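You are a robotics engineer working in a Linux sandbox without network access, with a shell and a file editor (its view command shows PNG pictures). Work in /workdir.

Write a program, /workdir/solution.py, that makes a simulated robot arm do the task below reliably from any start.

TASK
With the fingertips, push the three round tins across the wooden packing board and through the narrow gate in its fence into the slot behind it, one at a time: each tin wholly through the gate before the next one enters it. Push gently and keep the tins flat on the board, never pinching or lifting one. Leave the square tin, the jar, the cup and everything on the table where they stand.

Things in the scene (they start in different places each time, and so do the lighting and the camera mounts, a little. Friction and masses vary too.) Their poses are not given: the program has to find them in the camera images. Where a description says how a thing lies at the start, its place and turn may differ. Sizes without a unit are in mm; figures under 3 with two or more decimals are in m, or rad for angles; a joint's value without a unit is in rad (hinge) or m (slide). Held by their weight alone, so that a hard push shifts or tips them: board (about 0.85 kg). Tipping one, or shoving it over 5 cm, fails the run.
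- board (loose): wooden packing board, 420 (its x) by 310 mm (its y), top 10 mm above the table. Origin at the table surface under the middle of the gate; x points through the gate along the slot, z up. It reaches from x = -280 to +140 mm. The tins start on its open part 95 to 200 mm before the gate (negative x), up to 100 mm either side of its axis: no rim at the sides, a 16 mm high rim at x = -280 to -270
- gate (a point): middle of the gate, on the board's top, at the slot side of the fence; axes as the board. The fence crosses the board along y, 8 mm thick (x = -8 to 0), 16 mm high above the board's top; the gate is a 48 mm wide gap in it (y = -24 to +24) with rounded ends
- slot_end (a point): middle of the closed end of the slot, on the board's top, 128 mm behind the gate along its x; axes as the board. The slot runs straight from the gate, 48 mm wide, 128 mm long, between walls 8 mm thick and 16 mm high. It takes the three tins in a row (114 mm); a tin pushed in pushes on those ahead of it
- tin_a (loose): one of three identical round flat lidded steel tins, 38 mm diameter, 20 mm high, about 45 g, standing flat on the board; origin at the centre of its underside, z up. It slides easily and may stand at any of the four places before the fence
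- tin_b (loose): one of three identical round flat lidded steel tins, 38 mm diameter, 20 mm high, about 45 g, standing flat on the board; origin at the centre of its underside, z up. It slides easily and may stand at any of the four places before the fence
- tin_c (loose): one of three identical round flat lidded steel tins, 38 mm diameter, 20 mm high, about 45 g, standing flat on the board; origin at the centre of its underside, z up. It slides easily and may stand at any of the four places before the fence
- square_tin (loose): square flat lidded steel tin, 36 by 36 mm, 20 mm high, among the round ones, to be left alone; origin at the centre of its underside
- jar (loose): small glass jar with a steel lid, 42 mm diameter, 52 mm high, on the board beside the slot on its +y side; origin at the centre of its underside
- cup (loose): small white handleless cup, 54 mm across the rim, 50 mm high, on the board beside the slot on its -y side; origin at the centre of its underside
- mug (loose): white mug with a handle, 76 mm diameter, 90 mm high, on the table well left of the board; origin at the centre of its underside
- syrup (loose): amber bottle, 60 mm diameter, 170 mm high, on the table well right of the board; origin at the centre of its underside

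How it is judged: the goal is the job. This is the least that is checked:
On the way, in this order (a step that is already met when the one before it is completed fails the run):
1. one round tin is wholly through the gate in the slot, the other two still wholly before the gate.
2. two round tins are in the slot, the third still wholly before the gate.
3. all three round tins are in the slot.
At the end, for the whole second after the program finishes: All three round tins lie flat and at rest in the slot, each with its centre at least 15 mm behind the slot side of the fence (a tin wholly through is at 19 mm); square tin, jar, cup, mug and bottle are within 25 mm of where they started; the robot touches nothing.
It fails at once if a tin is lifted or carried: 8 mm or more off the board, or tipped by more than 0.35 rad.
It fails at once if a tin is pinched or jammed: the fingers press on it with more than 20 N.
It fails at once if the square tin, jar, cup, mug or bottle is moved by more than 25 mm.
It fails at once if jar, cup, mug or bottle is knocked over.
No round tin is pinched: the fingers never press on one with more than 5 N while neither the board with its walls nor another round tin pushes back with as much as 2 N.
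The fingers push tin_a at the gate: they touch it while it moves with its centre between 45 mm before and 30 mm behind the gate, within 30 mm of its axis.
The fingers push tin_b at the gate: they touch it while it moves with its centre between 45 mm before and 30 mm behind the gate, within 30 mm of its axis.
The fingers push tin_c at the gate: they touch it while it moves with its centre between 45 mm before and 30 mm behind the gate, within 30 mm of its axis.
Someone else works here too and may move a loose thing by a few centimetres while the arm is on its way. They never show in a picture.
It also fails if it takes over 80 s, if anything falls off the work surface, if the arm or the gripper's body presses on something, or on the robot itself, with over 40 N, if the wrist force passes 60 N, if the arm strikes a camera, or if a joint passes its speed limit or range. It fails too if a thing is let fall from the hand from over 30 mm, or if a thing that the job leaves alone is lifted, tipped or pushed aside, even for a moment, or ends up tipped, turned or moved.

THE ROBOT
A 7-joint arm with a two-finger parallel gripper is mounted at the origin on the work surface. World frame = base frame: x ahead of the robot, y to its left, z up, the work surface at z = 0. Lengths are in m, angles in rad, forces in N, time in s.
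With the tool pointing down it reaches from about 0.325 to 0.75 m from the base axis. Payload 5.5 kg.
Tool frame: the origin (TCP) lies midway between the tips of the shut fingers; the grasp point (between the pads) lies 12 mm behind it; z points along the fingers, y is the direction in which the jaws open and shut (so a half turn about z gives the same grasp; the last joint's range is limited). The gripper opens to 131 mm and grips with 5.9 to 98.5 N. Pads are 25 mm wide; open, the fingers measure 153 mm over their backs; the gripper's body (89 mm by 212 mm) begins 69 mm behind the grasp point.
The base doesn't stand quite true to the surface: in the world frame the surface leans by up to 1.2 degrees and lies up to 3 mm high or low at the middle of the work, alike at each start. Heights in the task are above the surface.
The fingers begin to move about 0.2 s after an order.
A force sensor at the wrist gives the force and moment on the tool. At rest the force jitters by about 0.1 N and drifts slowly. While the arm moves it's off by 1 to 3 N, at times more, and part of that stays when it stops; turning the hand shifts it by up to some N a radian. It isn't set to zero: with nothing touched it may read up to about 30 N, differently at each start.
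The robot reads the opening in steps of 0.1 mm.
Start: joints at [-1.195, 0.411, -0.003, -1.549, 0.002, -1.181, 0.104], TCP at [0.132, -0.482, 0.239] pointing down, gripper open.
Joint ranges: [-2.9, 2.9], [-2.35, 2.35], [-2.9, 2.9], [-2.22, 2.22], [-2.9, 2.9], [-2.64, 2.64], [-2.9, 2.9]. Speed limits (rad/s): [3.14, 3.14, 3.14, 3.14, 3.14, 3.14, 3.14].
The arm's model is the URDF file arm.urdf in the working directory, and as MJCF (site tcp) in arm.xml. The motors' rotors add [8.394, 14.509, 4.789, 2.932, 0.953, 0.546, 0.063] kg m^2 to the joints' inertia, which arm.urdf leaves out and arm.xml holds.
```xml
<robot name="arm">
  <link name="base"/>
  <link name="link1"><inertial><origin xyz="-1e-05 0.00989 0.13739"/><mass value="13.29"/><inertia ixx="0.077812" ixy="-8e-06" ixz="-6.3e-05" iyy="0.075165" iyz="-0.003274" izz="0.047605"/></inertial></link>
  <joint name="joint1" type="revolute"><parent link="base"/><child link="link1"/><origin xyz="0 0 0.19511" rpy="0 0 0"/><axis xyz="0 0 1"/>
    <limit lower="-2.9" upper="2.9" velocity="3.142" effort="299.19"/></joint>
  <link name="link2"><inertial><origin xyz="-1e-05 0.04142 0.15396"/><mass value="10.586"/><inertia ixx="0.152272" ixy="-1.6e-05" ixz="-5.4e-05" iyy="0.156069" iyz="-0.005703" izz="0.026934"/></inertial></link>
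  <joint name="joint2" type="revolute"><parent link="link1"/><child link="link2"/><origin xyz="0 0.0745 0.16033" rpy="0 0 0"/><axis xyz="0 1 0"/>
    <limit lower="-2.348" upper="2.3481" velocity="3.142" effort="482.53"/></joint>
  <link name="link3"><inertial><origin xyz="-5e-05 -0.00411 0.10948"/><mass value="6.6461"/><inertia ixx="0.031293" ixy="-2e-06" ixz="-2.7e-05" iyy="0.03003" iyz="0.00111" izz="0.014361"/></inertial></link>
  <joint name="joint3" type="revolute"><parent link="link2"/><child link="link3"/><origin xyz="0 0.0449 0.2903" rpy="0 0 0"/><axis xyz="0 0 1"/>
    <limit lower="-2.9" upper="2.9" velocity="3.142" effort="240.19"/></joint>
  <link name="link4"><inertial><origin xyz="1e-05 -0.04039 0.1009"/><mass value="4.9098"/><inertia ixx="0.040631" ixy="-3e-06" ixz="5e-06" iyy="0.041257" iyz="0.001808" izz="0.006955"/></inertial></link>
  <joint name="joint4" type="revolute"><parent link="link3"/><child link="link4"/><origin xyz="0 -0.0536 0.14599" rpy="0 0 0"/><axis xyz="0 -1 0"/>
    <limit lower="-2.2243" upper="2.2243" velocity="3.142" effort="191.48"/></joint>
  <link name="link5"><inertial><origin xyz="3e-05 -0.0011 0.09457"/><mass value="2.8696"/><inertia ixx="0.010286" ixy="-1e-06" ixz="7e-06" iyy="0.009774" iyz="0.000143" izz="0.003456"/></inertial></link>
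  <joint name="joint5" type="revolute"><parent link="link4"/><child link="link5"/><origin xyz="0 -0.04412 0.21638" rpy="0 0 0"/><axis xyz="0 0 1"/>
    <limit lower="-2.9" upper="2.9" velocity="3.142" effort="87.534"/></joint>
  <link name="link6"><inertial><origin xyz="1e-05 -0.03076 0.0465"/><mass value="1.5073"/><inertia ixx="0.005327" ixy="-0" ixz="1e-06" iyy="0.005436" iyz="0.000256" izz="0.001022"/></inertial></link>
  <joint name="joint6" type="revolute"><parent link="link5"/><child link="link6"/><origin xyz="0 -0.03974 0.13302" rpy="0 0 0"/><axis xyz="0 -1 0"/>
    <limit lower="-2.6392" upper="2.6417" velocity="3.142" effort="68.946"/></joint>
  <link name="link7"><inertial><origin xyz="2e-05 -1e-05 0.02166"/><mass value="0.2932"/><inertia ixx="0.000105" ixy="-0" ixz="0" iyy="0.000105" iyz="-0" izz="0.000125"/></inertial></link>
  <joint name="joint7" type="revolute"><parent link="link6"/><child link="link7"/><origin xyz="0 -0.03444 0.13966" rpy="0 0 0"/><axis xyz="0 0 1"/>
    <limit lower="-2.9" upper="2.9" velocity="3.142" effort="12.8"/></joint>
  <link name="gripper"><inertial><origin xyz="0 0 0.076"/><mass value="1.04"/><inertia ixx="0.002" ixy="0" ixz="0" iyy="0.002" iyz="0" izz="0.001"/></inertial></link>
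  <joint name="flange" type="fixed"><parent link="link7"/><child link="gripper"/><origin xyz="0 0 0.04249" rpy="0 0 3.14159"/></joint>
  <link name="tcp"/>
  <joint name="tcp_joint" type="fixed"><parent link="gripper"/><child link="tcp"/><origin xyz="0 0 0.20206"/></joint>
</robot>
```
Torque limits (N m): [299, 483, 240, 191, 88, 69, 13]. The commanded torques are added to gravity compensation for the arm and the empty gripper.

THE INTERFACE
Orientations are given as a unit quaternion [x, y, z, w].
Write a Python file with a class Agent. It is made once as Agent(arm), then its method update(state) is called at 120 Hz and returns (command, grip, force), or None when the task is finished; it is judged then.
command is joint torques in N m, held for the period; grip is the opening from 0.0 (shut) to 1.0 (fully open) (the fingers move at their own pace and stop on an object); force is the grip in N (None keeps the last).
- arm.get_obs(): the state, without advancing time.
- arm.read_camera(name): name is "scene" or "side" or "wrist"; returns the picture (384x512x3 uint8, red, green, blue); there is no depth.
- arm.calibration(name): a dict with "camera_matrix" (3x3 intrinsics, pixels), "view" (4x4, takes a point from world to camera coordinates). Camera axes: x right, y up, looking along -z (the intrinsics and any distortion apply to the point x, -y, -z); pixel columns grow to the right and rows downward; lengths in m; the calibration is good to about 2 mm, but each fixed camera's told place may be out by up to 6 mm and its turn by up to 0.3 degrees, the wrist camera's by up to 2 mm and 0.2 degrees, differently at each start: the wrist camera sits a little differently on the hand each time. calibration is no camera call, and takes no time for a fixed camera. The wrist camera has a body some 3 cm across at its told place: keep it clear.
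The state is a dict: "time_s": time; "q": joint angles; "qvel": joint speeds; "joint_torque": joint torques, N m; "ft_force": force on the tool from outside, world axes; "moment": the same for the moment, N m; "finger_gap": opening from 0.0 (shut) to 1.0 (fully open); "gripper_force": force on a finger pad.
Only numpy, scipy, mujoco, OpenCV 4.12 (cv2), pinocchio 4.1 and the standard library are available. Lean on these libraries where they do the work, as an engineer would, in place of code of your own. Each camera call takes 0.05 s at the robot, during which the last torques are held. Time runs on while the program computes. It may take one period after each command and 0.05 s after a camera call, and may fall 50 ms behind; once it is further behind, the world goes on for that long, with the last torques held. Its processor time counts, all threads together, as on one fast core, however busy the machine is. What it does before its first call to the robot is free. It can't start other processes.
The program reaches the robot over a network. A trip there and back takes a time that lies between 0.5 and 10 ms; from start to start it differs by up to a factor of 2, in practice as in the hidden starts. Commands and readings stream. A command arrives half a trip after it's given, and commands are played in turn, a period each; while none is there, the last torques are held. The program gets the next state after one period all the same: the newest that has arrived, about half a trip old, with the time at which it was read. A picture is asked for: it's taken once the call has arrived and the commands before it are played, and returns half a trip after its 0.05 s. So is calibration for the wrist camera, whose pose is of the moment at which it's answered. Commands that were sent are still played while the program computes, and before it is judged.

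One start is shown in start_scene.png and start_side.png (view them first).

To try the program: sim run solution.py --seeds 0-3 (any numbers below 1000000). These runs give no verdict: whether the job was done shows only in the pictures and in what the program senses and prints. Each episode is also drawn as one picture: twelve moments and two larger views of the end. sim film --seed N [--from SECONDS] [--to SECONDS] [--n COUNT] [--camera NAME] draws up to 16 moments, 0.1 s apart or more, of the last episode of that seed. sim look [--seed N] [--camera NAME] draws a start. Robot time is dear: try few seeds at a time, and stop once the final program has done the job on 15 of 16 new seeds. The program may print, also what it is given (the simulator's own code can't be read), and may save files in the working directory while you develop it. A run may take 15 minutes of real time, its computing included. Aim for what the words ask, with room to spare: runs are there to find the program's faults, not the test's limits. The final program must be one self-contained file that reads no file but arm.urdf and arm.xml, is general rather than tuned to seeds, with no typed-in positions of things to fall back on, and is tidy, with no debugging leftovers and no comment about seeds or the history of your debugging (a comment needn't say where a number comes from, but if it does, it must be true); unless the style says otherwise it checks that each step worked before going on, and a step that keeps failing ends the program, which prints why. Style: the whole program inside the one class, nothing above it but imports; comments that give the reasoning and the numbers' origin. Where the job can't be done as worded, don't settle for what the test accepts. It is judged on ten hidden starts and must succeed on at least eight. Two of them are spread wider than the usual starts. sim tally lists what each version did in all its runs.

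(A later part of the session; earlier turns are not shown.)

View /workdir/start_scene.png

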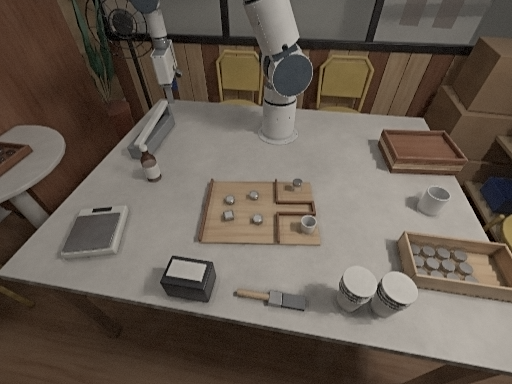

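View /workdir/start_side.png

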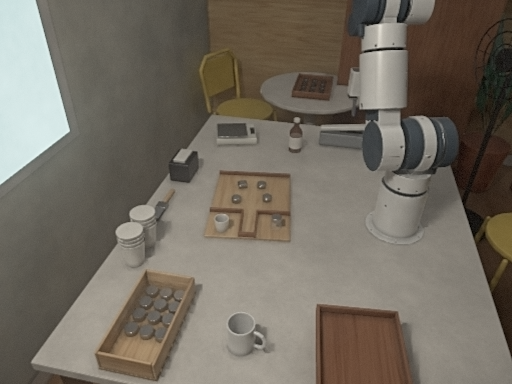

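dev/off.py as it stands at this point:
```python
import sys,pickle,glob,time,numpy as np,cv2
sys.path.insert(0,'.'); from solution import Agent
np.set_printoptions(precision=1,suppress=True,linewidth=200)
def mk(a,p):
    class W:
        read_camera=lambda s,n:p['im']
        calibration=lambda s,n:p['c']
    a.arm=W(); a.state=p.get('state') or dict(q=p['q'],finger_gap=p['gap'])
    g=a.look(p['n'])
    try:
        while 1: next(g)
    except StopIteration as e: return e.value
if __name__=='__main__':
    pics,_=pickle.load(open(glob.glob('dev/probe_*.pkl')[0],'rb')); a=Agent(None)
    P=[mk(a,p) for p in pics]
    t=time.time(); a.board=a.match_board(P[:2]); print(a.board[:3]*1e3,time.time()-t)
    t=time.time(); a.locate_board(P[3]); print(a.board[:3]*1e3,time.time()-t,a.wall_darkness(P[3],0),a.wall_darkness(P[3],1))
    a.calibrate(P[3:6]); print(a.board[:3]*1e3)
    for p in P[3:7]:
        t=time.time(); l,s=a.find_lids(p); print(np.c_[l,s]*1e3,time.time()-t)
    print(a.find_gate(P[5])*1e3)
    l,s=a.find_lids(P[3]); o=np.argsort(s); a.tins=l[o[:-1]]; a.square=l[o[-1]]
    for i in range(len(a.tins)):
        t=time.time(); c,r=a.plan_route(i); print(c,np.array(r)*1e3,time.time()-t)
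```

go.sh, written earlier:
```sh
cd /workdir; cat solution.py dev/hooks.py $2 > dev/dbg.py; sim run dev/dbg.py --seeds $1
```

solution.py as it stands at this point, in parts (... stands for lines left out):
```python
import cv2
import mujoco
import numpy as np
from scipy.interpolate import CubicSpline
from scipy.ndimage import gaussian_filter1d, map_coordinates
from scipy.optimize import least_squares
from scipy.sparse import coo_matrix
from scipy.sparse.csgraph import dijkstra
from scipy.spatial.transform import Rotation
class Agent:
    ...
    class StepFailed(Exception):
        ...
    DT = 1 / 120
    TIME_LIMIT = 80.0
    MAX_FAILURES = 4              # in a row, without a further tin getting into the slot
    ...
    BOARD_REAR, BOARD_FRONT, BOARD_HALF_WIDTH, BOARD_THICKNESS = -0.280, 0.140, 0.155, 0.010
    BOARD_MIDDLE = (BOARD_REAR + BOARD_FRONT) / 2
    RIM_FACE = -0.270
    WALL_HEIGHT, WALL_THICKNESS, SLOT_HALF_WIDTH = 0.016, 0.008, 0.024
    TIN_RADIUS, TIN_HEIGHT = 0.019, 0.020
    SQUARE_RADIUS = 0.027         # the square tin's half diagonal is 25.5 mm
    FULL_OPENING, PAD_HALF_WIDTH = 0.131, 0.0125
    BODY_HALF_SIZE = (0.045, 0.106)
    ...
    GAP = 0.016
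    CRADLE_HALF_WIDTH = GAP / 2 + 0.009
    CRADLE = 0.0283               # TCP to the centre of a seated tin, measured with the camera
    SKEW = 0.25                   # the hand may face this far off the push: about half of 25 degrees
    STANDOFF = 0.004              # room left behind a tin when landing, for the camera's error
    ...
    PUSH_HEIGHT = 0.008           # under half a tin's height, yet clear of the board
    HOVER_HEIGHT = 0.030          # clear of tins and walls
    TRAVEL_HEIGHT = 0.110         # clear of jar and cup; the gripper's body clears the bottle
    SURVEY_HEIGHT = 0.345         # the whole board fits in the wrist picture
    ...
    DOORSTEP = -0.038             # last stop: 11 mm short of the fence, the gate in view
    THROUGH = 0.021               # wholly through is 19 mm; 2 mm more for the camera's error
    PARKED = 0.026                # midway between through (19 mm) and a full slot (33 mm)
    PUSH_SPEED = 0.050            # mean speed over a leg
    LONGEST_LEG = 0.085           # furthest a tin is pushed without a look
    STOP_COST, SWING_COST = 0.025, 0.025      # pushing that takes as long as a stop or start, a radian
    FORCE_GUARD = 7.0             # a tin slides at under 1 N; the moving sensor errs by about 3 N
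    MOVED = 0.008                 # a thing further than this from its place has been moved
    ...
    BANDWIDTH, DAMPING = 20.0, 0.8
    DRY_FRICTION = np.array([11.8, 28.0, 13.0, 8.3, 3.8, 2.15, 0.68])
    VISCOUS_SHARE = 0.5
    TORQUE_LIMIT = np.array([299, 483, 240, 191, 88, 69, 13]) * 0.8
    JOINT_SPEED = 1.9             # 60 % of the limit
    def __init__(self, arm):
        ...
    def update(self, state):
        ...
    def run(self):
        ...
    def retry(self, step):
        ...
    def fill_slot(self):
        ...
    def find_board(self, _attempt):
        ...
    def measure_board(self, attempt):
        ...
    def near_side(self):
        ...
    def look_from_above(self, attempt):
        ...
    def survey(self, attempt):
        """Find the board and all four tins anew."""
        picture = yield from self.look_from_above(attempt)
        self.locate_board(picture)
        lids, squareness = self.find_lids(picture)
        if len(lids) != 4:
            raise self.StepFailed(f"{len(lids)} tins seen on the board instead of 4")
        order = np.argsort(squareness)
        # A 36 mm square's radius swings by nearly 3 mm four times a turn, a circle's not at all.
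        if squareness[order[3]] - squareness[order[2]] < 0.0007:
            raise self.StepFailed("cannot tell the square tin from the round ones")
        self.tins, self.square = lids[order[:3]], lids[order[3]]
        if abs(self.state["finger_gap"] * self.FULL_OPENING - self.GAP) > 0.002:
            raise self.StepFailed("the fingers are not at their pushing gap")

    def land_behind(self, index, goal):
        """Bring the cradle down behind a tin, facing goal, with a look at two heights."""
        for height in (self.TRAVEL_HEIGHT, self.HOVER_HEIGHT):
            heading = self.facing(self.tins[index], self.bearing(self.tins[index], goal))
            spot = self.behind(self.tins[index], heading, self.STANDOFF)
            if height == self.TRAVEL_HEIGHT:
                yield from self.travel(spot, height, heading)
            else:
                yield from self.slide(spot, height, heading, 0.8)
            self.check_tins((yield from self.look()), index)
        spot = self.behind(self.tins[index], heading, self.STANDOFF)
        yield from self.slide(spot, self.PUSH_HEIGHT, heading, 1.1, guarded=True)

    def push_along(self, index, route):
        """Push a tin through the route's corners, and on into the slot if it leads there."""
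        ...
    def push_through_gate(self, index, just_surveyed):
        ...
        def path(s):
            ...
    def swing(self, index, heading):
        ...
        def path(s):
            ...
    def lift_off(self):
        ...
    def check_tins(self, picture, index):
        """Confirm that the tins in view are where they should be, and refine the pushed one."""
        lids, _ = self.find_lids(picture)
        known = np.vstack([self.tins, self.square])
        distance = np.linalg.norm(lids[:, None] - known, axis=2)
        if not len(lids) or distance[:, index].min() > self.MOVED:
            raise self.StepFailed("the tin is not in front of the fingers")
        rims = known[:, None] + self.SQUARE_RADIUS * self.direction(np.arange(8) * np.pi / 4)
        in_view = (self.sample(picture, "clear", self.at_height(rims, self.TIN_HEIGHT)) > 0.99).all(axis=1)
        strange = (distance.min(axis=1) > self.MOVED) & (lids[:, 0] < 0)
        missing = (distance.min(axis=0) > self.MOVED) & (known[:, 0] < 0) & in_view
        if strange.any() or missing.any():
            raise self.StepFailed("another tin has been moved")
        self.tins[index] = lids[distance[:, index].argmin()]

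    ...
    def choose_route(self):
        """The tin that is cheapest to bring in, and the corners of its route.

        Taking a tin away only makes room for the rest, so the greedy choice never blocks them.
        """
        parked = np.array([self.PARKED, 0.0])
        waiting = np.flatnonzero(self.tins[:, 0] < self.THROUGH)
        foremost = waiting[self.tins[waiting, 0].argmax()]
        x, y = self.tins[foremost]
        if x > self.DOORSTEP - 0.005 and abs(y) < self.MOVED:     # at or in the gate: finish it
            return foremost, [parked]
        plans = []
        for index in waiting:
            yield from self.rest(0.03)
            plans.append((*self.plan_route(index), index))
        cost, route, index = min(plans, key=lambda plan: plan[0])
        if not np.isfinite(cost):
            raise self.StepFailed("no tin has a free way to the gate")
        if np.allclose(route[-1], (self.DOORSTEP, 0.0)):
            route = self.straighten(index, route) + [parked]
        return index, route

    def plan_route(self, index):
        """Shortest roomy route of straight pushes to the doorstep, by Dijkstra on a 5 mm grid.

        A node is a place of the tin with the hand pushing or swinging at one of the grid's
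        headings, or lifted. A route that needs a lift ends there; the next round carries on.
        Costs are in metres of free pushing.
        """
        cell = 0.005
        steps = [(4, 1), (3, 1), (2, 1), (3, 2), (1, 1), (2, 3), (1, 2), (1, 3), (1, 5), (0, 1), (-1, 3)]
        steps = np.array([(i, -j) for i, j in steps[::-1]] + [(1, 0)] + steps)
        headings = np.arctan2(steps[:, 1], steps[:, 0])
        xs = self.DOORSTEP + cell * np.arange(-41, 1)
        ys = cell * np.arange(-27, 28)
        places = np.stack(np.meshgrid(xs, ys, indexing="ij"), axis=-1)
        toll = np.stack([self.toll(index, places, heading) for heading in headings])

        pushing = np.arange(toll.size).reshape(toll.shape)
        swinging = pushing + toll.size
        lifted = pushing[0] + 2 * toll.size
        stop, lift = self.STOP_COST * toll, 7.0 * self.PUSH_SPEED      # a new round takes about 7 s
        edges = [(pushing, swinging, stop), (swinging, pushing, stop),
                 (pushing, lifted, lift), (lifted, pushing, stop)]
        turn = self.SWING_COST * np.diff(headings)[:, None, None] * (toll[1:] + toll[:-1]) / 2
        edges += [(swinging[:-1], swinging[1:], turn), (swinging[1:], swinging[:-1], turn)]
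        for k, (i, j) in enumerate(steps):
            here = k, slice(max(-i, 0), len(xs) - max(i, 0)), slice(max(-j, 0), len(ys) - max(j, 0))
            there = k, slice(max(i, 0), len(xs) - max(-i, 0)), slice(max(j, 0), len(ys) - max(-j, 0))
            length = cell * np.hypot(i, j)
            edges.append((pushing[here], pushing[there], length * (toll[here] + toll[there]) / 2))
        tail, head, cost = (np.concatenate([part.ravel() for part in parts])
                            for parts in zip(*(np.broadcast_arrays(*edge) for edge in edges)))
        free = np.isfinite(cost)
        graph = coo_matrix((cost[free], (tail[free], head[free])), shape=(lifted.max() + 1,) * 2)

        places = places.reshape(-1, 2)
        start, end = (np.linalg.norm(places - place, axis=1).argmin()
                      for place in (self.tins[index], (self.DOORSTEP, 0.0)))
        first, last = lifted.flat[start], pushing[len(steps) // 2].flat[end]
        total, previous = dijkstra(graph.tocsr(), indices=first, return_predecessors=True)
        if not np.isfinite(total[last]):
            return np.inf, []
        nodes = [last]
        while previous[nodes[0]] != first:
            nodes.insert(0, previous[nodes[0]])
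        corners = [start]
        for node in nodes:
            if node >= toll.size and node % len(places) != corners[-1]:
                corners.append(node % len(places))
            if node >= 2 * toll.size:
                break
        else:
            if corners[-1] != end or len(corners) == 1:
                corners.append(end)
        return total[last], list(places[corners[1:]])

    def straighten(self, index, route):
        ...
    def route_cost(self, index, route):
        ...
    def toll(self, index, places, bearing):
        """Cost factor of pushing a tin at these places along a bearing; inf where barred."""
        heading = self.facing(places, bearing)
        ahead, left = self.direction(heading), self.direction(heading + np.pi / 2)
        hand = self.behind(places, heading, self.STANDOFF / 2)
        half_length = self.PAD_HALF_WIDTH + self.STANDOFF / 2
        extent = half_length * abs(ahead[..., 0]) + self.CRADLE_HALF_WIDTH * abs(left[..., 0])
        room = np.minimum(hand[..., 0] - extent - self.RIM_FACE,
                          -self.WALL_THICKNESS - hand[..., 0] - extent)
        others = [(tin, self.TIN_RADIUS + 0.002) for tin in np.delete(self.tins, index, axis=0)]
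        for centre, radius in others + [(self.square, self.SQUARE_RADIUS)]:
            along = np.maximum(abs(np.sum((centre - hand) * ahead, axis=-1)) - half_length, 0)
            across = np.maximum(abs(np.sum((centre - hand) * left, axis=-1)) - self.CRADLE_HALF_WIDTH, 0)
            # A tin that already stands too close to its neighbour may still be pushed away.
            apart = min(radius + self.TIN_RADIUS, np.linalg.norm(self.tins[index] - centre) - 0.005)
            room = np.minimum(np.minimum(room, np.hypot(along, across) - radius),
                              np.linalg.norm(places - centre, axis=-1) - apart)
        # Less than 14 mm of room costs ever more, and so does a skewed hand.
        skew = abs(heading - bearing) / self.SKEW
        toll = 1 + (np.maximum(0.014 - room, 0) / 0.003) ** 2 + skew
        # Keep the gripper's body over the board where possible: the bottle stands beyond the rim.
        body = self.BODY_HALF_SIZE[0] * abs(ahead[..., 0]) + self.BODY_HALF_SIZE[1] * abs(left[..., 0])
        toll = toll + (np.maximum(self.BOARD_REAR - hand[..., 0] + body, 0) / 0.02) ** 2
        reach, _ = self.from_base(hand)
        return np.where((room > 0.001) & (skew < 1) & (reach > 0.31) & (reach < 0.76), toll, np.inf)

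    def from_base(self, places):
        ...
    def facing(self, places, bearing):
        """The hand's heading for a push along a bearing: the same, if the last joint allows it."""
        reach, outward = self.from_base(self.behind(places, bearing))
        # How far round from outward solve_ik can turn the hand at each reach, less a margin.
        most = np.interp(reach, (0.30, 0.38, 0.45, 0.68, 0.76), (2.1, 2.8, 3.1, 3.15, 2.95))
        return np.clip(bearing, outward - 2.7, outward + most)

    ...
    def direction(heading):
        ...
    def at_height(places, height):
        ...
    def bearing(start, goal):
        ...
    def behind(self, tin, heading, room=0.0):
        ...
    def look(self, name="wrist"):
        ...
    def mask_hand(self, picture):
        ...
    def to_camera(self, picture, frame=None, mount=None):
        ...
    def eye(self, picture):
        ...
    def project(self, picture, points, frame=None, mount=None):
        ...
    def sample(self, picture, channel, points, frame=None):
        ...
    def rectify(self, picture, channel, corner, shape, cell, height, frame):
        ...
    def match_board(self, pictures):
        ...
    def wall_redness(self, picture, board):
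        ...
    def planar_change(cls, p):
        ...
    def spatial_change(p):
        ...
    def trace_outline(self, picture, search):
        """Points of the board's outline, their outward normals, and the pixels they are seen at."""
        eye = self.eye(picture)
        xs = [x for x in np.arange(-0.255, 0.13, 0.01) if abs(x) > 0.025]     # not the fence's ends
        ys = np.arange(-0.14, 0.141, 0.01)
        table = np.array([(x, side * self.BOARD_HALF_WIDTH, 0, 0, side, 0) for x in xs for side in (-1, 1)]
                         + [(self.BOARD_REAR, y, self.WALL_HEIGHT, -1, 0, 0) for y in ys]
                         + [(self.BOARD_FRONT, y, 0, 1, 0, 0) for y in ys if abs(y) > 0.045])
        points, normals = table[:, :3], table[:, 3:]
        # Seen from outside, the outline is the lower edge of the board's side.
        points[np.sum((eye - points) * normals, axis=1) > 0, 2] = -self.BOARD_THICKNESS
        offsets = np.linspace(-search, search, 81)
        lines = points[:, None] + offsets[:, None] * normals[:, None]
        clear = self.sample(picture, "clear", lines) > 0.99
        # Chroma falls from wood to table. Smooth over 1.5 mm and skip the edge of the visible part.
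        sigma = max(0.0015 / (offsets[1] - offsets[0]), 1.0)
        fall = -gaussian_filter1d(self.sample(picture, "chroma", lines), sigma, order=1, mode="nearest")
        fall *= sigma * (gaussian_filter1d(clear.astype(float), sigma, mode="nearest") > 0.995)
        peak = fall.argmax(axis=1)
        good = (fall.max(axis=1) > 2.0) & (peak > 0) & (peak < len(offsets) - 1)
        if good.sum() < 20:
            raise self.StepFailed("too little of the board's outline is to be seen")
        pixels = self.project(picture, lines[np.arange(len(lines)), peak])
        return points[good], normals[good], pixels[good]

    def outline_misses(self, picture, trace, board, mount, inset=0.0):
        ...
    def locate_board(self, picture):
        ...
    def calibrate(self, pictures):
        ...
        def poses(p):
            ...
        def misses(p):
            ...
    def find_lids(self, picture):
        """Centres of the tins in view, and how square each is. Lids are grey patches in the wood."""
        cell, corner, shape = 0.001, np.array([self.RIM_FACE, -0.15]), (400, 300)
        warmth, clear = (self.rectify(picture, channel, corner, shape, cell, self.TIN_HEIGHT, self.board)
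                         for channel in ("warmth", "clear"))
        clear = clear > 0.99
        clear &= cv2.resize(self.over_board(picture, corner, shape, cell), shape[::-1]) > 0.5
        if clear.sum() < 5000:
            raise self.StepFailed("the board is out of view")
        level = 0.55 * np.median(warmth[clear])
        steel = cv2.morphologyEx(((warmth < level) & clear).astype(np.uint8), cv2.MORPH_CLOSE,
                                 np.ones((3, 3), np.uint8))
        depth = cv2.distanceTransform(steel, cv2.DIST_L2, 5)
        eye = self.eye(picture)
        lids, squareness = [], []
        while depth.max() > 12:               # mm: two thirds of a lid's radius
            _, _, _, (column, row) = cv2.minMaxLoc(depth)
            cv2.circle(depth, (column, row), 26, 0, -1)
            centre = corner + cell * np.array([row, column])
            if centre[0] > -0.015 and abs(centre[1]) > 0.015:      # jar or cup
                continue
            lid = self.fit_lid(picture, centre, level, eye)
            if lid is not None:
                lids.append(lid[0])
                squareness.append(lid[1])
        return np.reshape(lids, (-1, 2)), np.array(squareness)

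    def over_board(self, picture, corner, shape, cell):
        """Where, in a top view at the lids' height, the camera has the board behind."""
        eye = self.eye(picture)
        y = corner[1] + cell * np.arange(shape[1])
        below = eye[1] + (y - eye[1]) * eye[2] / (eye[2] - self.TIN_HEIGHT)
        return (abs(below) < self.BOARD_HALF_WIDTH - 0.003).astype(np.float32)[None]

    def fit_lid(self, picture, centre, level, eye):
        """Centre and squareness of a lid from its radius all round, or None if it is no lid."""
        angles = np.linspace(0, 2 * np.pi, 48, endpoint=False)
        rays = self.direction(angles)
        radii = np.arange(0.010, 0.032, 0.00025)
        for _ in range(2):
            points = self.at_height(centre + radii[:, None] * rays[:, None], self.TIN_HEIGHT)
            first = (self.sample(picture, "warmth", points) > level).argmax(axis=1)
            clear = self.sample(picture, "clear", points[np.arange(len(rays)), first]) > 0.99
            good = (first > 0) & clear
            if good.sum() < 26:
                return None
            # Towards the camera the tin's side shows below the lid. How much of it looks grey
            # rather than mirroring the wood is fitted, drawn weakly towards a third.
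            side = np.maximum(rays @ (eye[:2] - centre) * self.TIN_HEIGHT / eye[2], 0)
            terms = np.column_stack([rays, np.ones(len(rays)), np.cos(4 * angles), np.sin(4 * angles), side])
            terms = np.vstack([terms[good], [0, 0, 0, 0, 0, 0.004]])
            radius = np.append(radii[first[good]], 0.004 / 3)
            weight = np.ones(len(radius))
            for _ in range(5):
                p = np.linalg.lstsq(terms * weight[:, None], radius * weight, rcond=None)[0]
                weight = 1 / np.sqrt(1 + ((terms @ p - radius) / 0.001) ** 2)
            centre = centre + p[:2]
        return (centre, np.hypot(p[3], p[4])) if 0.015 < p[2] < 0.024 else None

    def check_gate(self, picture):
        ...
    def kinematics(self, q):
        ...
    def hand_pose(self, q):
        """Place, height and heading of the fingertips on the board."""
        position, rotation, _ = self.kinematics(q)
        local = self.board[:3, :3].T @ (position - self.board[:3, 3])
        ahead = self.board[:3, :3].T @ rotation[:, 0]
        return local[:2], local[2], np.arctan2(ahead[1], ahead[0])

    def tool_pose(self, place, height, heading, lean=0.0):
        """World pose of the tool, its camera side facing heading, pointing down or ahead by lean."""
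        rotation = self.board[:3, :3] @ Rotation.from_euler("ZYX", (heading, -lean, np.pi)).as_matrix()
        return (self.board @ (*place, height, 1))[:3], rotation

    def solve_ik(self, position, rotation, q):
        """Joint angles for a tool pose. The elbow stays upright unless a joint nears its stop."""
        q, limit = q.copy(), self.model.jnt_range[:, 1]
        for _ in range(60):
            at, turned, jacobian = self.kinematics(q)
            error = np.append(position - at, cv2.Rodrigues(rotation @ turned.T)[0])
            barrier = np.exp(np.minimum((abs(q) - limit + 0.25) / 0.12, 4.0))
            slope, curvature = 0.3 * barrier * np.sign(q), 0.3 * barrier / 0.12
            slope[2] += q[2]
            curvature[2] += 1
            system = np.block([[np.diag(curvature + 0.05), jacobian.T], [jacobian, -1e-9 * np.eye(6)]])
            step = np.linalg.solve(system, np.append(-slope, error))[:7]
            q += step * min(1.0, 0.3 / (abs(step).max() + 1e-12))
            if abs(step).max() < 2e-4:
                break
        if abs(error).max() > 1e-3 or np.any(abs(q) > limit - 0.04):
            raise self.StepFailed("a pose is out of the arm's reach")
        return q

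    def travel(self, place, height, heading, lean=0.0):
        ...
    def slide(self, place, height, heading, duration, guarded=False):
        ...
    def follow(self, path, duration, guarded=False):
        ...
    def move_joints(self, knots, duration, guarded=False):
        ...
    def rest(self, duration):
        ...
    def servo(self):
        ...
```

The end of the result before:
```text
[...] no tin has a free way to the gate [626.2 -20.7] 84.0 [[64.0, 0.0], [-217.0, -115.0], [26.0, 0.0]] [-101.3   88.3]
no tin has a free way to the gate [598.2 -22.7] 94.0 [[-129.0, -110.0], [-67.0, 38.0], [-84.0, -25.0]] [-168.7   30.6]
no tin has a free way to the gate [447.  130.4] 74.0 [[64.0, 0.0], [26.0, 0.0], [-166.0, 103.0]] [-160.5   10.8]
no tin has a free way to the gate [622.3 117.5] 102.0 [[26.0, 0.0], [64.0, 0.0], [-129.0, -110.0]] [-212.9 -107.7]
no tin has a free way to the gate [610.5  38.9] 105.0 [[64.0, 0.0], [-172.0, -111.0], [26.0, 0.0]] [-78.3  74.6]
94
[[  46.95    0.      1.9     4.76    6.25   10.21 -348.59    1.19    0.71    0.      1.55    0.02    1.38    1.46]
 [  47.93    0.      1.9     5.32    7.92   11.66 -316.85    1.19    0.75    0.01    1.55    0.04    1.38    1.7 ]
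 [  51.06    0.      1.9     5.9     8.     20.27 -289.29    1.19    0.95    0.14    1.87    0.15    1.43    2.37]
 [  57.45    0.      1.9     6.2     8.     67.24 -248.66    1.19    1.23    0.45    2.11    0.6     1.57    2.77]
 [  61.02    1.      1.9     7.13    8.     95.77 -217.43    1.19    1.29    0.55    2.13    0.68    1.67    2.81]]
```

```bash
cd /workdir; python - <<'E'
exec(open('dev/ed.py').read())
between('    def tool_pose(','    def solve_ik','''    def tool_pose(self, place, height, heading, lean=0.0):
        """World pose of the tool, its camera side facing heading, pointing down or ahead by lean.

        At the ends of the arm's reach the tool also tips a little, so that the wrist, 0.38 m
        above the fingertips, need not go as far.
        """
        reach, outward = self.from_base(place)
        tip = 0.0 if lean else (reach - np.clip(reach, 0.34, 0.73)) / 0.38
        turn = (Rotation.from_rotvec(tip * np.append(self.direction(outward - np.pi / 2), 0))
                * Rotation.from_euler("ZYX", (heading, -lean, np.pi)))
        return (self.board @ (*place, height, 1))[:3], self.board[:3, :3] @ turn.as_matrix()

''')
rep("(reach > 0.31) & (reach < 0.76)","(reach > 0.28) & (reach < 0.79)")
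rep("(0.30, 0.38, 0.45, 0.68, 0.76), (2.1, 2.8, 3.1, 3.15, 2.95)","(0.34, 0.38, 0.45, 0.68, 0.73), (2.45, 2.8, 3.1, 3.15, 3.05)")
rep("0) / 0.02) ** 2\n        reach","0) / 0.015) ** 2\n        reach")
rep('''        headings, or lifted. A route that needs a lift ends there; the next round carries on.
        Costs are in metres of free pushing.
''','''        headings, or lifted. A route that needs a lift ends there; the next round carries on.
        A tin that has no way in and bars the others' gets a route out of their way instead.
        Costs are in metres of free pushing.
''')
rep('''        if not np.isfinite(total[last]):
            return np.inf, []
''','''        # The lane is where the fingers stand behind a tin on the doorstep, widened by a tin.
        off_lane = np.hypot(np.maximum(self.DOORSTEP - 0.04 - places[:, 0], 0), places[:, 1]) - 0.05
        if not np.isfinite(total[last]) and off_lane[start] < 0:
            aside = pushing.reshape(len(steps), -1)[:, (off_lane > 0.005) & (places[:, 0] < -0.06)].ravel()
            total[aside] += 100 + stop.flat[aside]            # only as a last resort
            last = aside[total[aside].argmin()]
            end = last % len(places)
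        if not np.isfinite(total[last]):
            return np.inf, []
''')
save()
E
for i in 1 2 3 4; do OMP_NUM_THREADS=1 python dev/plan_test.py $i 150 > dev/pt$i.txt 2>&1 & done; wait; cat dev/pt?.txt
```

```text
150
[[  45.63    0.      1.89    4.56    7.73    7.34 -327.26    1.19    0.71    0.      1.55    0.03    1.38    1.56]
 [  47.48    0.      1.9     5.17    7.95   11.62 -302.06    1.19    0.74    0.02    1.55    0.05    1.38    1.9 ]
 [  51.73    0.      1.9     5.9     8.     19.86 -288.85    1.19    0.92    0.14    1.89    0.16    1.42    2.32]
 [  57.78    0.      1.9     6.19    8.     61.8  -253.93    1.19    1.15    0.36    2.09    0.52    1.55    2.74]
 [  64.79    1.      1.9     7.42    8.    112.98 -214.31    1.19    1.17    0.54    2.1     0.52    1.71    2.8 ]]
150
[[  45.39    0.      1.9     4.76    7.44    5.98 -343.77    1.19    0.69    0.      1.55    0.02    1.38    1.48]
 [  47.27    0.      1.9     5.34    7.97   12.79 -307.11    1.19    0.73    0.01    1.55    0.05    1.38    1.76]
 [  51.68    0.      1.9     5.88    8.     21.3  -288.11    1.19    0.95    0.14    1.89    0.17    1.43    2.36]
 [  57.55    0.      1.9     6.26    8.     71.42 -246.9     1.19    1.17    0.39    2.09    0.52    1.54    2.76]
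 [  74.66    2.      1.9     9.27    8.     83.42 -197.05    1.19    1.17    0.53    2.1     0.52    1.7     2.8 ]]
no tin has a free way to the gate [632.   15.2] 105.0 [[-186.0, -111.0], [64.0, 0.0], [26.0, 0.0]] [-86.4  65.5]
no tin has a free way to the gate [633.3 -84. ] 103.0 [[26.0, 0.0], [-114.0, -105.0], [64.0, 0.0]] [-205.6   79.4]
no tin has a free way to the gate [621.6 -62.7] 98.0 [[26.0, 0.0], [64.0, 0.0], [-191.0, -115.0]] [-102.6   99.3]
no tin has a free way to the gate [617.8 -76.7] 100.0 [[26.0, 0.0], [64.0, 0.0], [-150.0, -119.0]] [-192.9  -10.9]
146
[[  45.09    0.      1.9     4.93    7.32    7.21 -345.64    1.19    0.7     0.      1.55    0.02    1.38    1.57]
 [  46.84    0.      1.9     5.34    7.95   10.54 -314.81    1.19    0.76    0.01    1.55    0.04    1.38    1.8 ]
 [  51.72    0.      1.9     5.93    8.     21.49 -288.36    1.19    0.95    0.16    1.85    0.18    1.43    2.43]
 [  58.18    0.      1.9     6.56    8.     69.95 -241.15    1.19    1.17    0.45    2.09    0.52    1.55    2.77]
 [  62.18    1.      1.9    13.98    8.    112.76 -223.77    1.19    1.17    0.56    2.09    0.52    1.69    2.81]]
no tin has a free way to the gate [639.  -17.1] 97.0 [[64.0, 0.0], [-214.0, -119.0], [26.0, 0.0]] [-188.3    9. ]
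no tin has a free way to the gate [633.  -40.4] 99.0 [[26.0, 0.0], [-208.0, -120.0], [64.0, 0.0]] [-216.4  106.8]
148
[[  46.66    0.      1.9     4.76    5.55    9.8  -348.59    1.19    0.7     0.      1.55    0.02    1.38    1.46]
 [  48.02    0.      1.9     5.31    7.93   11.03 -317.88    1.19    0.77    0.01    1.55    0.04    1.38    1.74]
 [  51.56    0.      1.9     5.99    8.     19.01 -287.82    1.19    0.95    0.14    1.86    0.16    1.43    2.4 ]
 [  58.18    0.      1.9     6.27    8.     65.76 -253.62    1.19    1.17    0.42    2.09    0.52    1.58    2.78]
 [  62.07    1.      1.9     8.47    8.    100.95 -217.43    1.19    1.17    0.56    2.1     0.52    1.67    2.81]]
```

```bash
cd /workdir; mkdir -p dev/old; mv dev/rec/* dev/old; bash dev/go.sh 6,15,16,18
```

```text
seed 6: ran (51.43 s)
  peaks (forces smoothed over 0.04 s; joint_speed as a share of its limit): {'wrist_N': 2.9, 'joint_speed': 0.6}
  printed:
      4.8 board [453.1, -60.9, 8.6] lean [7.5, -0.4] mount [0.1, -0.1, -0.1] yaw 86.5
      7.3 survey [[-85.7, -6.8], [-216.7, 22.2], [-94.6, -118.6]] [-97.4, 90.8] sq [0.1, 0.2, 0.1, 2.3] board shift [0.0, 0.1]
      7.5 route 0 [[-38.0, 0.0], [26.0, 0.0]]
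     18.8 survey [[26.9, 0.4], [-94.4, -118.3], [-216.7, 22.2]] [-97.7, 91.1] sq [0.1, 0.0, 0.1, 2.4] board shift [0.0, -0.0]
     19.0 route 1 [[-38.0, 0.0], [26.0, 0.0]]
     33.9 survey [[27.0, 0.5], [64.7, 0.6], [-216.9, 22.3]] [-97.7, 91.2] sq [0.1, 0.1, 0.2, 2.4] board shift [-0.0, 0.0]
     34.0 route 2 [[-118.0, 20.0], [-38.0, 0.0], [26.0, 0.0]]
     49.8 survey [[27.0, 0.3], [65.0, 0.5], [102.6, 0.9]] [-97.8, 91.0] sq [0.2, 0.0, 0.0, 2.4] board shift [0.0, 0.0]
    Done: three tins in the slot after 49.8 s.
     50.1 friction [94.8, 100.3, 99.6, 100.3, 98.7, 99.7, 100.9]
seed 15: ran (50.54 s)
  peaks (forces smoothed over 0.04 s; joint_speed as a share of its limit): {'wrist_N': 2.67, 'joint_speed': 0.6}
  printed:
      5.1 board [579.8, 48.7, 7.1] lean [6.8, 0.9] mount [-1.5, 0.1, -0.2] yaw 77.0
      7.6 survey [[-121.3, 17.4], [-185.1, -57.8], [-68.4, 97.1]] [-107.0, -82.0] sq [0.1, 0.0, 0.2, 2.3] board shift [-0.2, 0.2]
      7.8 route 0 [[-38.0, 0.0], [26.0, 0.0]]
     19.7 survey [[-185.1, -57.6], [26.3, -0.2], [-68.4, 97.1]] [-107.1, -81.9] sq [0.1, 0.1, 0.2, 2.3] board shift [0.0, 0.0]
     19.8 route 2 [[-38.0, 0.0], [26.0, 0.0]]
     32.6 survey [[-185.0, -57.7], [64.2, -0.2], [26.5, -0.3]] [-107.1, -81.9] sq [0.1, 0.1, 0.0, 2.3] board shift [-0.0, -0.1]
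     32.7 route 0 [[-163.0, -55.0], [-108.0, 0.0], [-38.0, 0.0], [26.0, 0.0]]
     48.9 survey [[26.0, -0.4], [102.1, -0.1], [63.9, -0.2]] [-107.1, -81.9] sq [0.1, 0.2, 0.1, 2.2] board shift [0.0, 0.0]
    Done: three tins in the slot after 48.9 s.
     49.2 friction [95.2, 101.7, 99.2, 99.7, 99.1, 99.7, 100.9]
seed 16: ran (46.84 s)
  peaks (forces smoothed over 0.04 s; joint_speed as a share of its limit): {'wrist_N': 3.17, 'joint_speed': 0.6}
  printed:
      4.7 board [595.5, -101.1, 6.4] lean [6.2, 0.6] mount [-1.0, -0.4, -0.2] yaw 85.7
      7.2 survey [[-70.6, 31.5], [-179.8, -71.8], [-77.7, -39.8]] [-191.2, 41.8] sq [0.1, 0.1, 0.1, 2.3] board shift [-0.1, 0.3]
      7.3 route 0 [[-38.0, 0.0], [26.0, 0.0]]
     18.1 survey [[26.0, 0.0], [-179.7, -71.8], [-77.6, -39.8]] [-191.1, 41.8] sq [0.1, 0.1, 0.1, 2.2] board shift [-0.1, -0.0]
     18.2 route 2 [[-38.0, 0.0], [26.0, 0.0]]
     30.5 survey [[64.4, 0.2], [26.8, 0.1], [-179.5, -71.6]] [-191.3, 41.9] sq [0.1, 0.1, 0.1, 2.2] board shift [0.1, 0.0]
     30.6 route 2 [[-38.0, 0.0], [26.0, 0.0]]
     45.2 survey [[26.7, 0.0], [102.5, 0.3], [64.5, 0.0]] [-190.9, 42.0] sq [0.2, 0.1, 0.1, 2.2] board shift [0.0, -0.0]
    Done: three tins in the slot after 45.2 s.
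     45.5 friction [94.9, 102.6, 99.5, 101.1, 99.3, 99.9, 100.9]
seed 18: ran (48.01 s)
  peaks (forces smoothed over 0.04 s; joint_speed as a share of its limit): {'wrist_N': 2.33, 'joint_speed': 0.6}
  printed:
      5.3 board [528.6, 117.5, 7.8] lean [5.8, -0.3] mount [-0.5, -0.4, -0.1] yaw 78.0
      7.9 survey [[-135.1, 31.4], [-87.8, -23.6], [-61.8, 105.0]] [-105.3, -94.0] sq [0.1, 0.2, 0.0, 2.3] board shift [-0.2, 0.2]
      8.1 route 1 [[-38.0, 0.0], [26.0, 0.0]]
     20.3 survey [[-135.2, 31.4], [-61.7, 105.1], [26.3, -0.2]] [-105.2, -93.7] sq [0.0, 0.0, 0.0, 2.4] board shift [-0.0, -0.0]
     20.4 route 0 [[-38.0, 0.0], [26.0, 0.0]]
     33.3 survey [[64.1, -0.3], [-61.8, 105.1], [26.3, -0.2]] [-105.1, -93.7] sq [0.0, 0.2, 0.1, 2.2] board shift [0.0, 0.0]
     33.4 route 1 [[-38.0, 0.0], [26.0, 0.0]]
     46.4 survey [[64.5, -0.2], [102.1, -0.6], [26.4, -0.1]] [-105.1, -93.8] sq [0.1, 0.1, 0.0, 2.3] board shift [0.0, -0.0]
    Done: three tins in the slot after 46.4 s.
     46.7 friction [94.9, 100.9, 99.6, 100.9, 99.1, 99.6, 100.9]
seed 6 drawn, picture: /workdir/pics/film_10_6.png
seed 15 drawn, picture: /workdir/pics/film_10_15.png
seed 16 drawn, picture: /workdir/pics/film_10_16.png
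seed 18 drawn, picture: /workdir/pics/film_10_18.png
4 run
```

View /workdir/pics/film_10_6.png

```bash
cd /workdir; cat > dev/stat.py <<'E'
import sys; sys.path.insert(0,'dev')
from off import *
from scipy.signal import lfilter
for f in sorted(glob.glob('dev/rec/*.pkl')):
    pics,L=pickle.load(open(f,'rb')); a=Agent(None); E=[];Z=[]
    for r in L:
        a.board[:3]=r[39:51].reshape(3,4); h,z,_=a.hand_pose(r[1:8]); h2,z2,_=a.hand_pose(r[15:22]); E.append(np.r_[h-h2,z-z2]); Z.append(z2)
    E=np.array(E)*1e3;Z=np.array(Z); low=(Z<.021)&(L[:,0]>6); F=lfilter([.4],[1,-.6],L[:,36:39]-L[0,36:39],axis=0); mv=abs(L[:,22:29]).max(1)>1e-9; fm=0; b=F[0]
    for i in range(len(L)):
        if not mv[i]: b=F[i]
        elif low[i]: fm=max(fm,np.linalg.norm(F[i]-b))
    g=[]
    for r in pics:
        if r.get('gate'):
            a.board=r['board']; a.mount=r['mount']; p=mk(a,r); sh=np.arange(-.012,.0121,.0005); band=np.r_[-.006,.006,np.linspace(-.004,.004,9)]
            for m,ac in (([(-.004,s*y) for s in(-1,1) for y in np.linspace(.04,.09,20)],(1,0)),([(x,s*.028) for s in(-1,1) for x in np.linspace(.006,.026,20)],(0,1))):
                v=a.sample(p,'redness',a.at_height(np.array(m)[:,None,None]+(sh[:,None]+band)[...,None]*ac,.016)).mean(0); sc=v[:,2:].mean(1)-v[:,:2].mean(1); g.append((sh[sc.argmax()]*1e3,sc.max()))
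    g=np.array(g); a.mount=np.eye(4); a.board=np.eye(4)
    print('err low',abs(E[low]).max(0),'all',abs(E).max(0),'force %.1f'%fm,'gate off',abs(g[:,0]).max().round(1),'score',g[:,1].min().round(1),'max gap %.2f'%np.diff(L[:,0]).max())
E
python dev/stat.py
```

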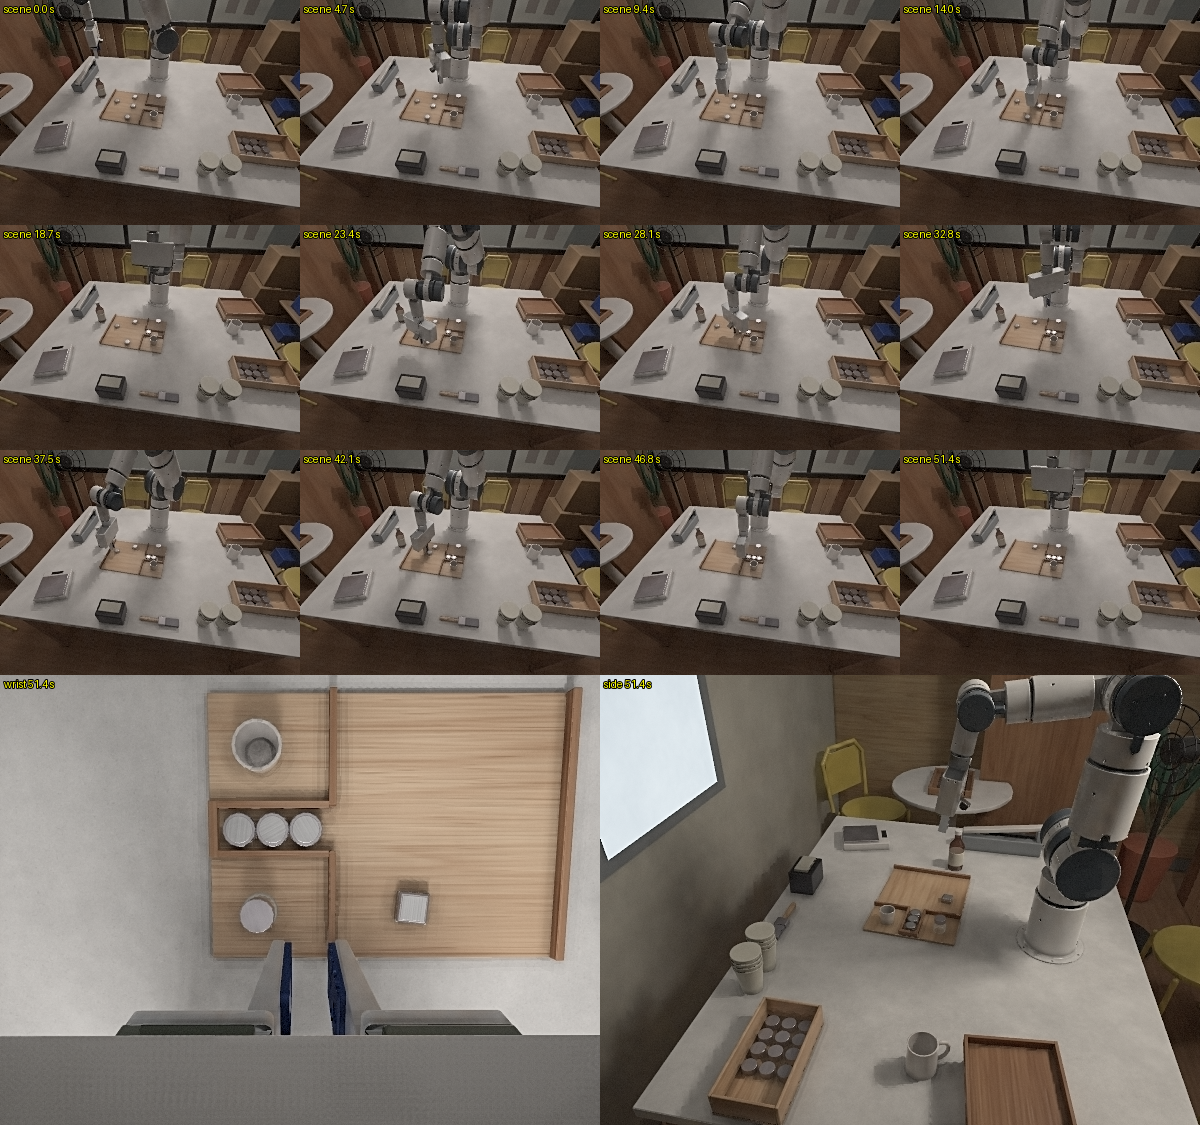

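```text
err low [1.  0.7 0.9] all [1.4 1.3 0.9] force 3.2 gate off 1.0 score 8.9 max gap 0.07
err low [0.8 0.6 0.7] all [0.9 0.7 0.7] force 2.5 gate off 0.5 score 10.4 max gap 0.07
err low [0.9 0.8 0.6] all [0.9 1.1 0.6] force 2.5 gate off 0.5 score 5.0 max gap 0.07
err low [1.2 0.6 0.7] all [1.3 0.8 0.8] force 2.7 gate off 0.5 score 8.9 max gap 0.07
```

```bash
cd /workdir; python - <<'E'
exec(open('dev/ed.py').read())
between('    def over_board(','    def fit_lid','''    def lid_visible(self, picture, places):
        """Whether a lid at these places would be in plain view, with the board's wood behind it."""
        eye = self.eye(picture)
        backdrop = eye[1] + (places[..., 1] - eye[1]) * eye[2] / (eye[2] - self.TIN_HEIGHT)
        clear = self.sample(picture, "clear", self.at_height(places, self.TIN_HEIGHT)) > 0.99
        return clear & (abs(backdrop) < self.BOARD_HALF_WIDTH - 0.003)

''')
between('''        warmth, clear = (self.rectify(''','''        if clear.sum() < 5000''','''        warmth = self.rectify(picture, "warmth", corner, shape, cell, self.TIN_HEIGHT, self.board)
        clear = self.lid_visible(picture, corner + cell * np.moveaxis(np.indices(shape), 0, -1))
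''')
rep('''(self.sample(picture, "clear", self.at_height(rims, self.TIN_HEIGHT)) > 0.99).all(axis=1)''','self.lid_visible(picture, rims).all(axis=1)')
rep('''            points = self.at_height(centre + radii[:, None] * rays[:, None], self.TIN_HEIGHT)
            first = (self.sample(picture, "warmth", points) > level).argmax(axis=1)
            clear = self.sample(picture, "clear", points[np.arange(len(rays)), first]) > 0.99
            good = (first > 0) & clear
''','''            points = self.at_height(centre + radii[:, None] * rays[:, None], self.TIN_HEIGHT)
            first = (self.sample(picture, "warmth", points) > level).argmax(axis=1)
            good = (first > 0) & self.lid_visible(picture, centre + radii[first, None] * rays)
''')
rep('''        eye = self.eye(picture)
        lids, squareness''','''        lids, squareness''')
rep("self.fit_lid(picture, centre, level, eye)","self.fit_lid(picture, centre, level)")
rep('''centre, level, eye):
        """Centre and squareness of a lid from its radius all round, or None if it is no lid."""
''','''centre, level):
        """Centre and squareness of a lid from its radius all round, or None if it is no lid."""
        eye = self.eye(picture)
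''')
rep('''        level = 0.55 * np.median(warmth[clear])
''','''        level = 0.55 * np.median(warmth[clear])       # about midway between steel and wood
''')
rep('''        if x > self.DOORSTEP - 0.005 and abs(y) < self.MOVED:     # at or in the gate: finish it
            return foremost, [parked]
''','''        if x > self.DOORSTEP - 0.005 and abs(y) < self.MOVED:
            # A tin at or in the gate goes first, once there is room for the fingers behind it.
            if np.isfinite(self.toll(foremost, np.array([self.DOORSTEP, y]), 0.0)):
                return foremost, [parked]
            waiting = waiting[waiting != foremost]
''')
rep('''        plans = []
''','''        plans = [(np.inf, [], None)]
''')
rep('''        """Bring the cradle down behind a tin, facing goal, with a look at two heights."""
        for height in (self.TRAVEL_HEIGHT, self.HOVER_HEIGHT):
            heading = self.facing(self.tins[index], self.bearing(self.tins[index], goal))
            spot = self.behind(self.tins[index], heading, self.STANDOFF)
            if height == self.TRAVEL_HEIGHT:
                yield from self.travel(spot, height, heading)
            else:
                yield from self.slide(spot, height, heading, 0.8)
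            self.check_tins((yield from self.look()), index)
        spot = self.behind(self.tins[index], heading, self.STANDOFF)
        yield from self.slide(spot, self.PUSH_HEIGHT, heading, 1.1, guarded=True)
''','''        """Bring the cradle down behind a tin, facing goal, with a look at two heights."""
        bearing = 0.0 if goal[0] > 0 else self.bearing(self.tins[index], goal)
        heading = self.facing(self.tins[index], bearing)

        def spot():
            return self.behind(self.tins[index], heading, self.STANDOFF)

        yield from self.travel(spot(), self.TRAVEL_HEIGHT, heading)
        self.check_tins((yield from self.look()), index)
        yield from self.slide(spot(), self.HOVER_HEIGHT, heading, 0.8)
        self.check_tins((yield from self.look()), index)
        # Slowly, so that the force guard can stop the fingers on anything they cannot see.
        yield from self.slide(spot(), self.PUSH_HEIGHT, heading, 1.2, guarded=True)
''')
save()
E
cat > dev/dist.py <<'E'
_B=Agent
class Agent(_B):
    n=0; g=0
    def choose_route(s):
        i,r=yield from super().choose_route(); s.n+=1
        if s.n==1: s.tins[i]+=(.02,-.02); s.P('FAKE tin moved')
        if s.n==3: s.square=s.square+(.0,.03); s.P('FAKE square moved')
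        return i,r
    def slide(s,place,height,heading,duration,guarded=False):
        if s.n==2 and duration==1.2:
            place=place+.025*s.direction(heading); s.P('FAKE land on lid'); yield from super().slide(place,.03,heading,.6)
        yield from super().slide(place,height,heading,duration,guarded)
    def check_gate(s,p):
        s.g+=1
        if s.g==2:
            s.P('FAKE board moved'); b=s.board; s.board=b@s.planar_change([.01,.025,.04])
            try: super().check_gate(p)
            finally: s.moved=s.board; s.board=b
        else: super().check_gate(p)
    def locate_board(s,p):
        if getattr(s,'moved',None) is not None: s.board=s.moved; s.moved=None
        super().locate_board(p)
E
mv dev/rec/* dev/old; bash dev/go.sh 22,7 dev/dist.py
```

```text
seed 22: ran (75.13 s)
  peaks (forces smoothed over 0.04 s; joint_speed as a share of its limit): {'wrist_N': 9.86, 'joint_speed': 0.6}
  printed:
      4.9 board [604.4, 29.3, 5.5] lean [5.9, -0.6] mount [-0.6, -0.3, -0.5] yaw 94.4
      7.4 survey [[-113.6, 74.7], [-174.0, -50.4], [-71.3, -26.2]] [-112.4, -87.7] sq [0.2, 0.1, 0.0, 2.3] board shift [-0.2, 0.2]
      7.5 route 2 [[-43.0, -25.0], [-38.0, 0.0], [26.0, 0.0]]
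      7.5 FAKE tin moved
    Starting afresh: the tin is not in front of the fingers.
     13.5 survey [[-173.9, -50.4], [-71.3, -26.2], [-113.4, 74.8]] [-112.5, -87.6] sq [0.1, 0.1, 0.2, 2.3] board shift [0.1, -0.0]
     13.7 route 1 [[-43.0, -25.0], [-38.0, 0.0], [26.0, 0.0]]
     16.7 FAKE land on lid
    Starting afresh: the fingers met something firm.
     20.6 survey [[-71.9, -26.8], [-173.7, -50.2], [-113.5, 74.7]] [-112.7, -87.9] sq [0.1, 0.0, 0.2, 2.3] board shift [-0.1, 0.0]
     20.7 route 0 [[-43.0, -25.0], [-38.0, 0.0], [26.0, 0.0]]
     20.7 FAKE square moved
    Starting afresh: another tin has been moved.
     24.8 survey [[-71.7, -26.7], [-173.9, -50.3], [-113.6, 74.8]] [-112.7, -87.8] sq [0.1, 0.1, 0.2, 2.4] board shift [0.0, 0.0]
     25.0 route 0 [[-43.0, -25.0], [-38.0, 0.0], [26.0, 0.0]]
     39.0 survey [[-174.1, -50.4], [26.5, -0.3], [-113.7, 74.7]] [-112.5, -87.6] sq [0.0, 0.1, 0.2, 2.4] board shift [0.0, 0.0]
     39.1 route 2 [[-38.0, 0.0], [26.0, 0.0]]
     46.9 FAKE board moved
    Starting afresh: the gate is not where it was.
     49.9 survey [[-173.7, -50.3], [26.5, -0.3], [-37.5, -0.6]] [-112.4, -87.6] sq [0.1, 0.2, 0.2, 2.4] board shift [0.0, -0.0]
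     49.9 route 2 [[26.0, 0.0]]
     59.1 survey [[-173.7, -50.3], [26.4, -0.2], [63.9, -0.3]] [-112.4, -87.5] sq [0.2, 0.2, 0.1, 2.5] board shift [0.0, -0.0]
     59.2 route 0 [[-38.0, 0.0], [26.0, 0.0]]
     73.5 survey [[26.9, -0.2], [64.6, -0.3], [102.4, 0.1]] [-112.7, -87.8] sq [0.1, 0.4, 0.3, 2.4] board shift [-0.0, 0.0]
    Done: three tins in the slot after 73.5 s.
     73.8 friction [94.8, 102.4, 101.0, 101.1, 98.5, 99.8, 100.9]
seed 7: ran (70.19 s)
  peaks (forces smoothed over 0.04 s; joint_speed as a share of its limit): {'wrist_N': 10.69, 'joint_speed': 0.6}
  printed:
      5.1 board [645.2, 135.1, 5.6] lean [7.6, -0.1] mount [-1.1, -0.1, -0.3] yaw 82.2
      7.6 survey [[-63.0, 67.8], [-104.3, -4.7], [-135.1, 88.4]] [-100.1, -88.8] sq [0.1, 0.1, 0.1, 2.3] board shift [-0.2, 0.2]
      7.7 route 1 [[-38.0, 0.0], [26.0, 0.0]]
      7.7 FAKE tin moved
    Starting afresh: the tin is not in front of the fingers.
     12.8 survey [[-63.1, 67.9], [-135.1, 88.3], [-104.2, -4.8]] [-100.5, -88.9] sq [0.1, 0.1, 0.1, 2.3] board shift [-0.1, 0.0]
     13.0 route 2 [[-38.0, 0.0], [26.0, 0.0]]
     16.1 FAKE land on lid
    Starting afresh: the fingers met something firm.
     20.1 survey [[-104.4, -5.1], [-63.0, 67.9], [-135.1, 88.4]] [-100.3, -88.9] sq [0.1, 0.2, 0.0, 2.4] board shift [0.1, -0.0]
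     20.3 route 0 [[-38.0, 0.0], [26.0, 0.0]]
     20.3 FAKE square moved
    Starting afresh: another tin has been moved.
     24.6 survey [[-63.0, 67.9], [-104.5, -5.1], [-135.1, 88.3]] [-100.4, -89.0] sq [0.0, 0.1, 0.1, 2.4] board shift [0.0, 0.0]
     24.8 route 1 [[-38.0, 0.0], [26.0, 0.0]]
     36.0 survey [[-63.0, 67.8], [26.2, -0.5], [-135.2, 88.3]] [-100.4, -89.0] sq [0.1, 0.1, 0.2, 2.4] board shift [-0.1, 0.0]
     36.1 route 0 [[-38.0, 0.0], [26.0, 0.0]]
     42.9 FAKE board moved
    Starting afresh: the gate is not where it was.
     45.9 survey [[-36.9, -0.4], [26.1, -0.5], [-135.0, 88.4]] [-100.4, -88.9] sq [0.1, 0.1, 0.2, 2.3] board shift [0.0, 0.0]
     45.9 route 0 [[26.0, 0.0]]
     55.2 survey [[-135.1, 88.5], [63.1, -0.4], [25.9, -0.4]] [-100.4, -88.9] sq [0.1, 0.1, 0.0, 2.2] board shift [0.1, -0.0]
     55.3 route 0 [[-38.0, 0.0], [26.0, 0.0]]
     68.5 survey [[64.1, -0.6], [26.1, -0.5], [101.9, -0.5]] [-100.3, -88.8] sq [0.1, 0.1, 0.2, 2.3] board shift [-0.0, 0.0]
    Done: three tins in the slot after 68.5 s.
     68.9 friction [95.1, 102.9, 100.0, 100.6, 99.1, 99.8, 100.9]
seed 7 drawn, picture: /workdir/pics/film_12_7.png
seed 22 drawn, picture: /workdir/pics/film_12_22.png
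2 run
```

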